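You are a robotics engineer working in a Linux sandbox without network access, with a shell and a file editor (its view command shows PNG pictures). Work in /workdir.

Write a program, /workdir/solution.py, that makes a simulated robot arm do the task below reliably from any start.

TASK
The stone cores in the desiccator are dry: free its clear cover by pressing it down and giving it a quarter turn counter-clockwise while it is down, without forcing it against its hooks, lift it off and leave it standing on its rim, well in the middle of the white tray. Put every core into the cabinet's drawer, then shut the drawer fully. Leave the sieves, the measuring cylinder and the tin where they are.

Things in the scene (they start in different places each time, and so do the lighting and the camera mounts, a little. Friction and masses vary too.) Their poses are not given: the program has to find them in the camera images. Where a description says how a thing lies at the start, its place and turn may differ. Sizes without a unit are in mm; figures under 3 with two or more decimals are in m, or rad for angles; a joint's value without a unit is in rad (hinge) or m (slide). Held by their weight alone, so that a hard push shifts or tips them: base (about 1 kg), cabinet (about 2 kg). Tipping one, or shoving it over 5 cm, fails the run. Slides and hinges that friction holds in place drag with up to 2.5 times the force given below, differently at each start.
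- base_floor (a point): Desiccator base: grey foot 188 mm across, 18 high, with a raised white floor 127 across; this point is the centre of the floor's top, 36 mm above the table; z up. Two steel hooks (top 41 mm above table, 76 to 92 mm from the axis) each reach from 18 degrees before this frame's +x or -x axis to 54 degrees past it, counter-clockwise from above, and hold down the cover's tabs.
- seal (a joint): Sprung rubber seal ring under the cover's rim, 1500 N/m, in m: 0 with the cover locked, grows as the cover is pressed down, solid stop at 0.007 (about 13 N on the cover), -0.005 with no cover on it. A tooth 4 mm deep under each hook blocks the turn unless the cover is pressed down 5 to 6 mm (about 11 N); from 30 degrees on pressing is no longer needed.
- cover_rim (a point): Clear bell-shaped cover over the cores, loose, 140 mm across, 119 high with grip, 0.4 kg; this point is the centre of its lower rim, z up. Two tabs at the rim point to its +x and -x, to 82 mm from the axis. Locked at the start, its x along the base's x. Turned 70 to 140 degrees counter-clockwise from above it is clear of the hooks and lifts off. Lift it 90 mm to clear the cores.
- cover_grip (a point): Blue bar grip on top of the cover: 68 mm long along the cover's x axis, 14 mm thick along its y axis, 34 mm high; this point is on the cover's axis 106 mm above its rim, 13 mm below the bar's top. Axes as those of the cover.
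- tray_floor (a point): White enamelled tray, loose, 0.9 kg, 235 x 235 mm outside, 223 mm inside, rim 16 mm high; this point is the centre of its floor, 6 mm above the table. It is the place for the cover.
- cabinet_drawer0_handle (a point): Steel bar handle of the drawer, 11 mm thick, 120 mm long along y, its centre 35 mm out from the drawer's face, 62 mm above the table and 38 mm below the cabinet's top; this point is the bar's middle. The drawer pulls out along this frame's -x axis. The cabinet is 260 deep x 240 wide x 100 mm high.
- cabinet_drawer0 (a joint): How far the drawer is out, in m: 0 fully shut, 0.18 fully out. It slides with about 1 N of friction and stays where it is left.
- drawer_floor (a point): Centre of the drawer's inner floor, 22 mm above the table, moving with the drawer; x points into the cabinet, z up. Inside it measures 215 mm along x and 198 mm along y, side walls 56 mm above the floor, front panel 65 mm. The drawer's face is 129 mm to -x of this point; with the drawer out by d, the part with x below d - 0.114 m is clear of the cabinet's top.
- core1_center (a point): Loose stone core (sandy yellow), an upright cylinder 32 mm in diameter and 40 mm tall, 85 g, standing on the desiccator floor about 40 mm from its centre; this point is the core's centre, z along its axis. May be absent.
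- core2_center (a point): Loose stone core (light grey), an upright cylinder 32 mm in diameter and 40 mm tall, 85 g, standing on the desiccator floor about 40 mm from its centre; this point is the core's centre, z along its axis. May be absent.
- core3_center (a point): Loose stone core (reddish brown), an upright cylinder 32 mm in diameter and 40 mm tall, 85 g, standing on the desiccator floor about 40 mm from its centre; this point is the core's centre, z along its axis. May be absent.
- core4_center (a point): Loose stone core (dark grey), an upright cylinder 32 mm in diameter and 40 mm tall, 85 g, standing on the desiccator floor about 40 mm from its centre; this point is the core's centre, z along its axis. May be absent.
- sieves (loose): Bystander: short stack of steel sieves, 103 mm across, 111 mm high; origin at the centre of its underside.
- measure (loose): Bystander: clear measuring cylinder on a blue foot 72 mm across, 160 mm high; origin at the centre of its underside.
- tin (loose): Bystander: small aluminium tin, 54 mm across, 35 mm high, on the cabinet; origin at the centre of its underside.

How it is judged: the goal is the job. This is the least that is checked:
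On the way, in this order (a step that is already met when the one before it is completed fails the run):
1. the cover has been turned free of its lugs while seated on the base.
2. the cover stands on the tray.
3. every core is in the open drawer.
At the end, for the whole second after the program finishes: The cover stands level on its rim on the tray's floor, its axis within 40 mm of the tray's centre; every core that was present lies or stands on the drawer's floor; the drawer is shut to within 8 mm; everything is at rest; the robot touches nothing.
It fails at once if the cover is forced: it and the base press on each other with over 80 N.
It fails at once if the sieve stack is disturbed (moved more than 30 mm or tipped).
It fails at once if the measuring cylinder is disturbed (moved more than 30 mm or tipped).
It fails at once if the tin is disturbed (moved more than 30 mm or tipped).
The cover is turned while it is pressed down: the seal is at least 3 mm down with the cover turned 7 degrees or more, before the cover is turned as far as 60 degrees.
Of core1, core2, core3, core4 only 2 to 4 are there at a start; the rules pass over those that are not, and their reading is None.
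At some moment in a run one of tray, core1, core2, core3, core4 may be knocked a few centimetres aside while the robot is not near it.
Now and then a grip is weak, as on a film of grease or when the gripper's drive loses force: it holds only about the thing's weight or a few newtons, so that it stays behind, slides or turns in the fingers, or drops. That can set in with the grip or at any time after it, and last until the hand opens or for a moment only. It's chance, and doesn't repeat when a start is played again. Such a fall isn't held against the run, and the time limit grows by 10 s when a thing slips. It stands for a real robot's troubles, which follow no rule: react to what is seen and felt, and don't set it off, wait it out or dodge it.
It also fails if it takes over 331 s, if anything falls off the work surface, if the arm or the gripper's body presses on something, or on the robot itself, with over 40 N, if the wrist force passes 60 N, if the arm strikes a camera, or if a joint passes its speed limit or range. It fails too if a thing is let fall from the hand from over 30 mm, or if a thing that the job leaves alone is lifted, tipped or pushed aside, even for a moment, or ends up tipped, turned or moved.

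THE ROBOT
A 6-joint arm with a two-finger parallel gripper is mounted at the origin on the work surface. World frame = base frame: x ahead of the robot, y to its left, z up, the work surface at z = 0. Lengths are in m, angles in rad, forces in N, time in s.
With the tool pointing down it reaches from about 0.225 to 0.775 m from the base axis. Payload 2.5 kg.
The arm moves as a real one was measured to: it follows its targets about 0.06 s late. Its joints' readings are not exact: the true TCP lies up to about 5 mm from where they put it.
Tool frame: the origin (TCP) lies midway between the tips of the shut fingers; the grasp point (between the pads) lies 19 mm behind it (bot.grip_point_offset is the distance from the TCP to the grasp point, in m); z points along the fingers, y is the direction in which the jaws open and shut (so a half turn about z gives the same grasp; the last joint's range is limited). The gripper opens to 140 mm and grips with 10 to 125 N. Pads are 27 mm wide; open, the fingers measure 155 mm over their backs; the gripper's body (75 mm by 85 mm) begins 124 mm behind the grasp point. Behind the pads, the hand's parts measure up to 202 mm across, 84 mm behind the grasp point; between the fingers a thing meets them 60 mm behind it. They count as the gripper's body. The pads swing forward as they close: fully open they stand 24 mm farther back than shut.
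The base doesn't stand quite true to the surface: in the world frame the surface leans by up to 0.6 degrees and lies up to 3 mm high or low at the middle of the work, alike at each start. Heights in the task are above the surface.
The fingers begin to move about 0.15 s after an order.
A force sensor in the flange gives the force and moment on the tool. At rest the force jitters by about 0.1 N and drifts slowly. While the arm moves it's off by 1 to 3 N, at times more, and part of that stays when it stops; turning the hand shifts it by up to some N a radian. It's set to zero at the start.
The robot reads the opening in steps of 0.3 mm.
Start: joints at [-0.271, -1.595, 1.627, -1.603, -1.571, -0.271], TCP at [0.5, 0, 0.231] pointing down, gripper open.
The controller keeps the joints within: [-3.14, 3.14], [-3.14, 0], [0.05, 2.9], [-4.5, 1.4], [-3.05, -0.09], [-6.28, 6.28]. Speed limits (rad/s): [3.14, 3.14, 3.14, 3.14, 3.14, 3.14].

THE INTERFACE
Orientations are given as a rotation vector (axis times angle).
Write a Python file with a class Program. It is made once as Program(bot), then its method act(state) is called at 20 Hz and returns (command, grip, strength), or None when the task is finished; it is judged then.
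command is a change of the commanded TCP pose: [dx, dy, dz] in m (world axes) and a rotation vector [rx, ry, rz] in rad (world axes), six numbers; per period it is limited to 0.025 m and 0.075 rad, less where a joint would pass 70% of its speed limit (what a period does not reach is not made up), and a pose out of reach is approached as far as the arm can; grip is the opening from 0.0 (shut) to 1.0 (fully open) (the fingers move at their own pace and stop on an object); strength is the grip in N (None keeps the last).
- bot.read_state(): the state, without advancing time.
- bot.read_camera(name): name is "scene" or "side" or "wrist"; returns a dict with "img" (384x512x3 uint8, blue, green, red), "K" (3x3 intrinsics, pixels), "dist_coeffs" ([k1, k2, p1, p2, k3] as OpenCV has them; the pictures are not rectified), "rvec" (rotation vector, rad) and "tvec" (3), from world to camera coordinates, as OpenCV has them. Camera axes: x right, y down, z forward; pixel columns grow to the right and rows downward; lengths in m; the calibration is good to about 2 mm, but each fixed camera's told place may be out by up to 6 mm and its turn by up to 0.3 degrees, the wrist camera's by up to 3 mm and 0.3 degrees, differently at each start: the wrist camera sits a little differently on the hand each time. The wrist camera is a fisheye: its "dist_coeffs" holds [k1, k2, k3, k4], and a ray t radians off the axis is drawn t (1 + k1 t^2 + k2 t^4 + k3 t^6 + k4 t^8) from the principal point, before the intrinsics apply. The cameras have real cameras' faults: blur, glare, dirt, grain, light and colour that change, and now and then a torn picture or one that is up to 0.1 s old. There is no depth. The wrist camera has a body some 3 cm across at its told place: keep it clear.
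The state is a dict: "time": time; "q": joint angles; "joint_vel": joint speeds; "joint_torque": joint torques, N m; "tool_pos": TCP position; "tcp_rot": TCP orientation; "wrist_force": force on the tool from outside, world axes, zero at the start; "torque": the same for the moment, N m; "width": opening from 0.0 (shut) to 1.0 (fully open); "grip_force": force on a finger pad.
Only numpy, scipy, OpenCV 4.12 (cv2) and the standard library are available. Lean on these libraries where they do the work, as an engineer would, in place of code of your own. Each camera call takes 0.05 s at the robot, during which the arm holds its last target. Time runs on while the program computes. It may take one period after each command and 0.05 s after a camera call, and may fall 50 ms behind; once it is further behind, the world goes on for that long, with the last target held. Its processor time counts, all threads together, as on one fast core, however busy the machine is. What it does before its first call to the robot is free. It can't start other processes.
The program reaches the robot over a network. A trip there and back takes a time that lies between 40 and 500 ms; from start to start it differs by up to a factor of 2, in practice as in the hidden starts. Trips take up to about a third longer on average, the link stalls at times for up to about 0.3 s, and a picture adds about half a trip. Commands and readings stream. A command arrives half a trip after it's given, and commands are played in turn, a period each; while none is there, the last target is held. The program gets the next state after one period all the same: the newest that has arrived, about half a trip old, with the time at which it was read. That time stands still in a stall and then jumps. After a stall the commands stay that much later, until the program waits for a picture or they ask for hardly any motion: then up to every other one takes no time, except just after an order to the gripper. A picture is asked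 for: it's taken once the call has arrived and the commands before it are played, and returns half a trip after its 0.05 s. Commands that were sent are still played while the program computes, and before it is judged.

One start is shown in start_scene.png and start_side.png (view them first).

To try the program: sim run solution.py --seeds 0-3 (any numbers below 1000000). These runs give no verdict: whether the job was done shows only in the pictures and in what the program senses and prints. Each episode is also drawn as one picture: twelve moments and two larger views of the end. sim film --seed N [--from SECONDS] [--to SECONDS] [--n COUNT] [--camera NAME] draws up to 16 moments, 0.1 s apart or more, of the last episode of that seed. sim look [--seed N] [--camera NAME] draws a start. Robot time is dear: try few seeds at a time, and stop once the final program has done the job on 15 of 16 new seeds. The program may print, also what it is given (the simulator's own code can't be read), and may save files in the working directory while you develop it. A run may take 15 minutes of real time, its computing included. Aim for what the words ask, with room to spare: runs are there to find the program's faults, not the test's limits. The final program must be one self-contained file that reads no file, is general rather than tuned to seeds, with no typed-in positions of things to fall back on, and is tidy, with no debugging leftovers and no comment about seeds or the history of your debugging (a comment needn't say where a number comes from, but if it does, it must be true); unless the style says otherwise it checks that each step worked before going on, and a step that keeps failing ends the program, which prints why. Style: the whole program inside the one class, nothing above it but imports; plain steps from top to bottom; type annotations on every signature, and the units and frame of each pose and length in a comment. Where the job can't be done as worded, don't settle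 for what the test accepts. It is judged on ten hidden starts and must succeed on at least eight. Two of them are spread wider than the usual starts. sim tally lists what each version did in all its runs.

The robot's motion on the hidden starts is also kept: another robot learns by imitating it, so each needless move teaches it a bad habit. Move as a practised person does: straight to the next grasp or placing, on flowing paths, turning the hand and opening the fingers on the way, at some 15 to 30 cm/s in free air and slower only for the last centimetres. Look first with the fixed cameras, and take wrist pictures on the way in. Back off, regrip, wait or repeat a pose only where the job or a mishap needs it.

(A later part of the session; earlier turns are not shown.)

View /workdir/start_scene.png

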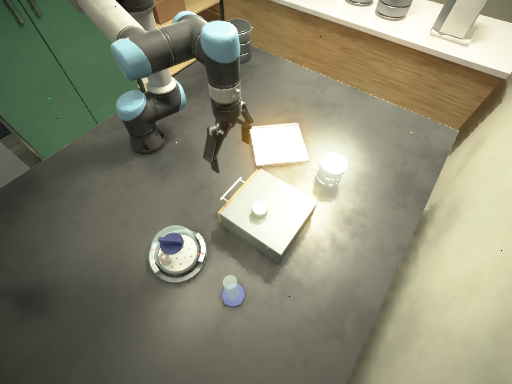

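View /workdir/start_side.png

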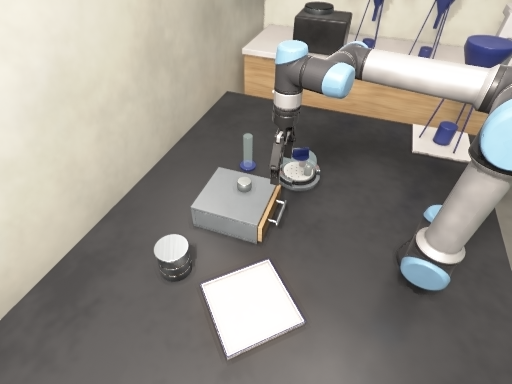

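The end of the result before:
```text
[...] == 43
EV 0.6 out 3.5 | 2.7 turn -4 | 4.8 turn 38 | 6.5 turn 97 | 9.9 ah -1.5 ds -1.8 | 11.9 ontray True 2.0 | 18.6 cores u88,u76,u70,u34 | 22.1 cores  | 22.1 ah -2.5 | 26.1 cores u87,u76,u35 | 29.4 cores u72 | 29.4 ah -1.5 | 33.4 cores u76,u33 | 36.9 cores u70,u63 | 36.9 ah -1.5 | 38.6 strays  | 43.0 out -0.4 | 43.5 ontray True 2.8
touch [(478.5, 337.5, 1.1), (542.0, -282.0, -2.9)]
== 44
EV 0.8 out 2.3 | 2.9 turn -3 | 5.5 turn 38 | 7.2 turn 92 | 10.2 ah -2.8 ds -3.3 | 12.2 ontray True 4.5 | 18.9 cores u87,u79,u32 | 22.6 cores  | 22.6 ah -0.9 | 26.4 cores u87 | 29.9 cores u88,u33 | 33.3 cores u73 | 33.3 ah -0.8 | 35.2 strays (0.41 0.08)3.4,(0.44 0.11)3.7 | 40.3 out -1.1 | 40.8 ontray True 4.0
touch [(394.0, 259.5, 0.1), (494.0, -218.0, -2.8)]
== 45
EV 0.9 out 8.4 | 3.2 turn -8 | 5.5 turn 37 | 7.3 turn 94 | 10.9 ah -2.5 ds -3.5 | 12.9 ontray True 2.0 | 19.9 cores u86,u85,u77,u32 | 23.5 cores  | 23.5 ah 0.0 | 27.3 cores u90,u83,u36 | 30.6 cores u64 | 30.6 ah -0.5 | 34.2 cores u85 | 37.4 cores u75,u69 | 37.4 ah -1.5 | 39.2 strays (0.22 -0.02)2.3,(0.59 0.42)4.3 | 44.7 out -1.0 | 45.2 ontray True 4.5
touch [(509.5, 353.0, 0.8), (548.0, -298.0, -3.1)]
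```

```bash
cd /workdir && python3 rep.py 41 t | cut -c1-150 | sed -n 4,60p;cp pics/z.png pics/z31.png; python3 rep.py 40 t | cut -c1-150 | sed -n 4,90p
```

View /workdir/pics/z.png

```text
 0.00  40 cover_to_tray/grip_cover/move                              [413.5 415.  180.3]   63 Fz -1.5..2.1 lat 1.1 w 55.1
 2.74   2 cover_to_tray/grip_cover/look/hold                         [413.5 415.  180.3]   63 Fz -0.8..-0.8 lat 0.7 w 55.1
 2.84  16 cover_to_tray/grip_cover/unlock/move                       [416.  415.  116.3]   70 Fz -1.4..2.6 lat 0.4 w 55.1
 3.90  14 cover_to_tray/grip_cover/unlock/press                      [416.  415.  107.6]   70 Fz -1.8..8.4 lat 3.4 w 55.1
 4.60   9 cover_to_tray/grip_cover/unlock/flick                      [416.  415.  109.6]   91 Fz 9.1..10.6 lat 5.1 w 34.0
 5.05   2 cover_to_tray/grip_cover/unlock/look_at_turn/look/hold     [416.  415.  109.6]   91 Fz 10.0..10.1 lat 3.4 w 12.1
 5.15   1 cover_to_tray/grip_cover/unlock                            [416.  415.  114.2]   91 Fz 10.7..10.7 lat 0.2 w 12.1
 5.47  24 cover_to_tray/grip_cover/unlock/move                       [415.2 413.7 114.2]  143 Fz 3.8..10.2 lat 4.2 w 12.1
 6.67   2 cover_to_tray/grip_cover/unlock/look_at_turn/look/hold     [415.2 413.7 114.2]  143 Fz 4.5..4.8 lat 4.0 w 12.1
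 6.77  16 cover_to_tray/carry_cover/move                             [408.  380.9 212.6]  140 Fz -3.7..5.3 lat 4.1 w 0.0
 7.83   3 cover_to_tray/carry_cover/relocate_cover/hold              [408.  380.9 212.6]  140 Fz -0.5..0.2 lat 1.0 w 0.0
 7.98   9 cover_to_tray/carry_cover/relocate_cover/move              [408.  380.9 212.6]  140 Fz -0.7..0.6 lat 1.0 w 54.8
 8.43   2 cover_to_tray/carry_cover/relocate_cover/look/hold         [408.  380.9 212.6]  140 Fz -0.3..-0.2 lat 0.3 w 55.1
 8.53  11 cover_to_tray/grip_cover/move                              [415.5 412.4 190. ]  138 Fz -0.8..0.7 lat 0.8 w 55.1
 9.90   2 cover_to_tray/grip_cover/look/hold                         [415.5 412.4 190. ]  138 Fz 0.4..1.0 lat 0.4 w 55.1
10.00  17 cover_to_tray/grip_cover/move                              [415.5 412.9 130. ]  140 Fz -0.7..2.1 lat 0.6 w 55.1
11.18  64 cover_to_tray/grip_cover/feel                              [415.5 412.9 113.2]  140 Fz -0.9..4.2 lat 1.0 w 55.1
14.38   1 cover_to_tray/grip_cover                                   [415.5 412.9 116.2]  140 Fz 4.5..4.5 lat 1.0 w 55.1
14.43   4 cover_to_tray/grip_cover/close/hold                        [415.5 412.9 116.2]  140 Fz 1.8..5.0 lat 1.1 w 55.1
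14.62   6 cover_to_tray/grip_cover/close                             [415.5 412.9 116.2]  140 Fz 0.6..2.1 lat 2.7 w 20.3
14.93   2 cover_to_tray/grip_cover/look/hold                         [415.5 412.9 116.2]  140 Fz 2.3..2.4 lat 2.1 w 13.4
15.03  69 cover_to_tray/carry_cover/move                             [ 476. -282.  153.]   86 Fz -5.9..2.5 lat 6.8 w 13.4
18.74   2 cover_to_tray/carry_cover/look/hold                        [ 476. -282.  153.]   86 Fz -4.3..-4.2 lat 1.6 w 13.4
18.84  16 cover_to_tray/carry_cover/move                             [ 472.  -284.    93.7]   86 Fz -4.3..-2.0 lat 1.2 w 13.4
19.90  16 cover_to_tray/carry_cover/feel                             [ 472.  -284.    89.9]   86 Fz -4.2..1.1 lat 0.5 w 13.4
20.70   1 cover_to_tray/carry_cover/hold                             [ 472.  -284.    89.9]   86 Fz 3.7..3.7 lat 1.3 w 13.4
20.74   2 cover_to_tray/carry_cover/look/hold                        [ 472.  -284.    89.9]   86 Fz 8.8..14.3 lat 6.9 w 13.4
20.84  43 open_drawer/look_at_drawer/move                            [455.7 113.7 130. ]   -4 Fz -3.1..11.1 lat 4.7 w 40.0
23.27   2 open_drawer/look_at_drawer/look/hold                       [455.7 113.7 130. ]   -4 Fz 0.3..0.7 lat 0.5 w 40.0
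23.38  48 open_drawer/move                                           [498.8 104.6  49.2]   88 Fz -1.6..1.9 lat 0.6 w 35.9
26.02   4 open_drawer/close/hold                                     [498.8 104.6  49.2]   88 Fz -0.4..1.0 lat 0.5 w 35.9
26.23   5 open_drawer/close                                          [498.8 104.6  49.2]   88 Fz 0.0..1.1 lat 4.0 w 11.8
26.48  27 open_drawer/move                                           [341.6 109.4  48.8]   88 Fz -4.3..0.7 lat 3.9 w 9.9
27.83   5 open_drawer/hold                                           [341.6 109.4  48.8]   88 Fz -1.8..-0.7 lat 2.2 w 9.9
28.08  40 cores_to_drawer/look_at_cores/move                         [327.6 415.7 150. ]   -2 Fz -2.9..2.2 lat 2.3 w 55.1
30.07   2 cores_to_drawer/look_at_cores/look/hold                    [327.6 415.7 150. ]   -2 Fz -0.1..0.8 lat 0.7 w 55.1
30.18  25 cores_to_drawer/grip_core/move                             [455.  412.9  49.5]    3 Fz -1.3..1.5 lat 0.8 w 55.1
31.82   4 cores_to_drawer/grip_core/close/hold                       [455.  412.9  49.5]    3 Fz -1.1..0.7 lat 0.3 w 55.1
32.02   4 cores_to_drawer/grip_core/close                            [455.  412.9  49.5]    3 Fz 0.5..0.9 lat 0.3 w 43.0
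32.23  31 cores_to_drawer/store_core/move                            [444.5 186.3 135. ]   -2 Fz -3.4..8.2 lat 3.0 w 31.2
33.77   2 cores_to_drawer/store_core/look/hold                       [444.5 186.3 135. ]   -2 Fz 0.1..0.3 lat 1.0 w 31.2
33.88  27 cores_to_drawer/store_core/move                            [503.9  69.5  34.8]   -2 Fz -2.5..1.2 lat 1.0 w 31.2
35.49   3 cores_to_drawer/store_core/hold                            [503.9  69.5  34.8]   -2 Fz -1.7..-0.7 lat 0.2 w 31.2
35.65  40 cores_to_drawer/look_at_cores/move                         [325.  374.4 130. ]   -2 Fz -2.5..2.1 lat 1.1 w 55.1
37.66   2 cores_to_drawer/look_at_cores/look/hold                    [325.  374.4 130. ]   -2 Fz -0.3..0.3 lat 0.8 w 55.1
37.75  22 cores_to_drawer/grip_core/move                             [415.9 372.5  49.5]   -2 Fz -1.0..1.9 lat 0.9 w 55.1
39.20   4 cores_to_drawer/grip_core/close/hold                       [415.9 372.5  49.5]   -2 Fz -0.8..0.5 lat 0.2 w 55.1
39.40   4 cores_to_drawer/grip_core/close                            [415.9 372.5  49.5]   -2 Fz 0.5..0.7 lat 0.2 w 43.0
39.60  17 cores_to_drawer/store_core/move                            [427.3 298.  135.7]   -2 Fz -3.5..8.1 lat 5.6 w 0.0
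40.45  19 cores_to_drawer/look_at_cores/move                         [283.3 330.3 150. ]   -2 Fz -2.1..1.6 lat 1.2 w 55.1
41.40   2 cores_to_drawer/look_at_cores/look/hold                    [283.3 330.3 150. ]   -2 Fz 0.2..0.8 lat 0.9 w 55.1
41.50  26 cores_to_drawer/grip_core/move                             [413.3 366.1  49.1]   -7 Fz -0.8..2.8 lat 0.9 w 55.1
43.13   4 cores_to_drawer/grip_core/close/hold                       [413.3 366.1  49.1]   -7 Fz -0.4..-0.4 lat 0.2 w 55.1
43.33   4 cores_to_drawer/grip_core/close                            [413.3 366.1  49.1]   -7 Fz -0.3..0.0 lat 0.2 w 43.0
43.53  27 cores_to_drawer/store_core/move                            [444.5 186.3 135. ]   -2 Fz -2.7..8.2 lat 2.2 w 31.2
44.88   2 cores_to_drawer/store_core/look/hold                       [444.5 186.3 135. ]   -2 Fz -1.7..-0.9 lat 1.2 w 31.2
44.98  26 cores_to_drawer/store_core/move                            [456.   70.9  34.7]   -2 Fz -1.9..0.9 lat 0.9 w 31.2
 0.00  34 cover_to_tray/grip_cover/move                              [ 516.5 -336.5  175.5]   15 Fz -1.1..2.9 lat 1.1 w 55.1
 2.33   2 cover_to_tray/grip_cover/look/hold                         [ 516.5 -336.5  175.5]   15 Fz 0.2..1.0 lat 0.9 w 55.1
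 2.43  17 cover_to_tray/grip_cover/unlock/move                       [ 512.  -345.5  111.5]   15 Fz -1.1..1.7 lat 0.4 w 55.1
 3.50  12 cover_to_tray/grip_cover/unlock/press                      [ 512.  -345.5  102.4]   15 Fz -0.7..7.8 lat 4.8 w 55.1
 4.10   9 cover_to_tray/grip_cover/unlock/flick                      [ 512.  -345.5  104.4]   36 Fz 8.0..11.3 lat 13.0 w 23.8
 4.55   2 cover_to_tray/grip_cover/unlock/look_at_turn/look/hold     [ 512.  -345.5  104.4]   36 Fz 10.3..12.0 lat 1.7 w 12.1
 4.65   1 cover_to_tray/grip_cover/unlock                            [ 512.  -345.5  109.1]   36 Fz 10.1..10.1 lat 0.2 w 12.1
 4.91  23 cover_to_tray/grip_cover/unlock/move                       [ 514.4 -345.8  109.1]   85 Fz 1.8..10.3 lat 4.5 w 12.1
 6.07   2 cover_to_tray/grip_cover/unlock/look_at_turn/look/hold     [ 514.4 -345.8  109.1]   85 Fz 3.7..4.0 lat 3.7 w 12.1
 6.17  65 cover_to_tray/carry_cover/move                             [380. 306. 153.]   92 Fz -6.5..3.7 lat 5.3 w 12.1
 9.63   2 cover_to_tray/carry_cover/look/hold                        [380. 306. 153.]   92 Fz -4.0..-4.0 lat 1.9 w 12.1
 9.73  16 cover_to_tray/carry_cover/move                             [380.  292.   97.2]   92 Fz -5.5..-1.6 lat 1.0 w 12.1
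10.74  14 cover_to_tray/carry_cover/feel                             [380.  292.   93.8]   92 Fz -5.2..0.8 lat 0.4 w 12.1
11.44   1 cover_to_tray/carry_cover/hold                             [380.  292.   93.8]   92 Fz 2.7..2.7 lat 0.7 w 12.1
11.50   2 cover_to_tray/carry_cover/look/hold                        [380.  292.   93.8]   92 Fz 5.7..9.5 lat 2.3 w 12.1
11.60  52 open_drawer/move                                           [563.  -50.   48.4]   92 Fz -2.4..2.0 lat 2.0 w 35.9
14.43   4 open_drawer/close/hold                                     [563.  -50.   48.4]   92 Fz -1.5..-0.1 lat 0.2 w 35.9
14.62   4 open_drawer/close                                          [563.  -50.   48.4]   92 Fz -0.3..0.1 lat 0.1 w 17.8
14.82  27 open_drawer/move                                           [407.3 -54.1  47.9]   92 Fz -3.2..1.9 lat 3.4 w 9.9
16.18   5 open_drawer/hold                                           [407.3 -54.1  47.9]   92 Fz -1.3..0.4 lat 2.5 w 9.9
16.43  40 cores_to_drawer/look_at_cores/move                         [ 421.4 -348.1  150. ]    2 Fz -2.4..2.9 lat 2.4 w 55.1
18.42   2 cores_to_drawer/look_at_cores/look/hold                    [ 421.4 -348.1  150. ]    2 Fz -0.5..0.7 lat 0.7 w 55.1
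18.52  25 cores_to_drawer/grip_core/move                             [ 533.9 -375.8   44.4]   32 Fz -3.1..2.5 lat 0.9 w 55.1
20.09   4 cores_to_drawer/grip_core/close/hold                       [ 533.9 -375.8   44.4]   32 Fz -0.5..0.7 lat 0.1 w 55.1
20.29   4 cores_to_drawer/grip_core/close                            [ 533.9 -375.8   44.4]   32 Fz 0.3..1.2 lat 3.7 w 37.0
20.48  32 cores_to_drawer/store_core/move                            [ 509.9 -131.4  135. ]    2 Fz -3.0..2.4 lat 2.3 w 31.2
22.09   2 cores_to_drawer/store_core/look/hold                       [ 509.9 -131.4  135. ]    2 Fz -1.1..-0.3 lat 3.0 w 31.2
22.19  27 cores_to_drawer/store_core/move                            [569.8 -14.8  34.5]    2 Fz -1.7..25.6 lat 4.7 w 31.0
23.84   3 cores_to_drawer/store_core/hold                            [569.8 -14.8  34.5]    2 Fz 24.1..29.0 lat 6.3 w 31.0
23.99  39 cores_to_drawer/look_at_cores/move                         [ 428.9 -320.1  130. ]    2 Fz -2.9..27.9 lat 6.4 w 55.1
25.94   2 cores_to_drawer/look_at_cores/look/hold                    [ 428.9 -320.1  130. ]    2 Fz -0.1..0.8 lat 0.8 w 55.1
26.04  21 cores_to_drawer/grip_core/move                             [ 489.3 -309.9   44.5]    2 Fz -1.3..2.3 lat 0.9 w 55.1
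27.42   4 cores_to_drawer/grip_core/close/hold                       [ 489.3 -309.9   44.5]    2 Fz -1.5..0.2 lat 0.2 w 55.1
27.62   4 cores_to_drawer/grip_core/close                            [ 489.3 -309.9   44.5]    2 Fz -0.3..1.0 lat 4.8 w 34.8
27.82  28 cores_to_drawer/store_core/move                            [ 509.9 -131.4  135. ]    2 Fz -3.6..3.7 lat 1.4 w 31.2
29.22   2 cores_to_drawer/store_core/look/hold                       [ 509.9 -131.4  135. ]    2 Fz -1.0..-0.1 lat 1.1 w 31.2
29.32  26 cores_to_drawer/store_core/move                            [521.8 -16.1  34.4]    2 Fz -2.4..2.3 lat 1.3 w 31.2
30.82   3 cores_to_drawer/store_core/hold                            [521.8 -16.1  34.4]    2 Fz -1.8..-0.9 lat 0.2 w 31.2
30.98  37 cores_to_drawer/look_at_cores/move                         [ 498.1 -318.8  130. ]    2 Fz -3.2..2.2 lat 1.1 w 55.1
32.83   2 cores_to_drawer/look_at_cores/look/hold                    [ 498.1 -318.8  130. ]    2 Fz -0.9..-0.5 lat 0.8 w 55.1
32.92  20 cores_to_drawer/grip_core/move                             [ 549.3 -317.4   44.7]    2 Fz -1.1..3.1 lat 0.9 w 55.1
34.23   4 cores_to_drawer/grip_core/close/hold                       [ 549.3 -317.4   44.7]    2 Fz -0.0..0.3 lat 0.2 w 55.1
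34.42   4 cores_to_drawer/grip_core/close                            [ 549.3 -317.4   44.7]    2 Fz 0.0..1.4 lat 4.0 w 34.8
34.62  28 cores_to_drawer/store_core/move                            [ 509.9 -131.4  135. ]    2 Fz -2.2..2.0 lat 1.3 w 31.2
36.02   2 cores_to_drawer/store_core/look/hold                       [ 509.9 -131.4  135. ]    2 Fz -1.0..-0.9 lat 1.2 w 31.2
36.12  23 cores_to_drawer/store_core/move                            [571.7 -84.8  34. ]    2 Fz -2.3..1.0 lat 1.2 w 31.2
37.49   3 cores_to_drawer/store_core/hold                            [571.7 -84.8  34. ]    2 Fz -0.6..-0.2 lat 0.2 w 31.2
37.64  46 cores_to_drawer/look_at_cores/move                         [ 424.  -482.4  150. ]    2 Fz -3.0..3.1 lat 1.1 w 55.1
40.36   2 cores_to_drawer/look_at_cores/look/hold                    [ 424.  -482.4  150. ]    2 Fz 0.1..0.6 lat 0.8 w 55.1
40.46  27 cores_to_drawer/grip_core/move                             [ 511.5 -485.     7.8]    2 Fz -2.0..2.4 lat 1.0 w 55.1
42.12   4 cores_to_drawer/grip_core/close/hold                       [ 511.5 -485.     7.8]    2 Fz -0.4..-0.0 lat 0.1 w 55.1
42.33   4 cores_to_drawer/grip_core/close                            [ 511.5 -485.     7.8]    2 Fz -0.4..-0.1 lat 0.1 w 36.7
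42.52  43 cores_to_drawer/store_core/move                            [ 509.9 -131.4  135. ]    2 Fz -3.1..2.1 lat 1.4 w 31.2
44.67   2 cores_to_drawer/store_core/look/hold                       [ 509.9 -131.4  135. ]    2 Fz -0.7..-0.6 lat 1.2 w 31.2
44.77  21 cores_to_drawer/store_core/move                            [523.7 -86.   43.8]    2 Fz -2.3..1.4 lat 1.1 w 31.2
46.04  42 cores_to_drawer/store_core/feel                            [523.7 -86.   31.8]    2 Fz -1.6..6.0 lat 2.4 w 31.2
48.14   3 cores_to_drawer/store_core/hold                            [523.7 -86.   31.8]    2 Fz 9.6..14.2 lat 4.5 w 31.2
48.29  53 shut_drawer/move                                           [542.2 -50.5  49.9]    2 Fz -2.2..15.7 lat 4.7 w 55.1
50.93  15 shut_drawer/feel                                           [544.7 -50.5  49.9]    2 Fz 0.9..3.8 lat 7.9 w 55.1
51.69  15 shut_drawer/look_at_drawer/move                            [512.8 -51.3 130. ]    2 Fz -2.9..6.1 lat 11.6 w 55.1
52.44   2 shut_drawer/look_at_drawer/look/hold                       [512.8 -51.3 130. ]    2 Fz 0.1..0.9 lat 0.3 w 55.1
52.54   1                                                            [512.8 -51.3 130. ]    2 Fz 1.4..1.4 lat 0.3 w 55.1
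```

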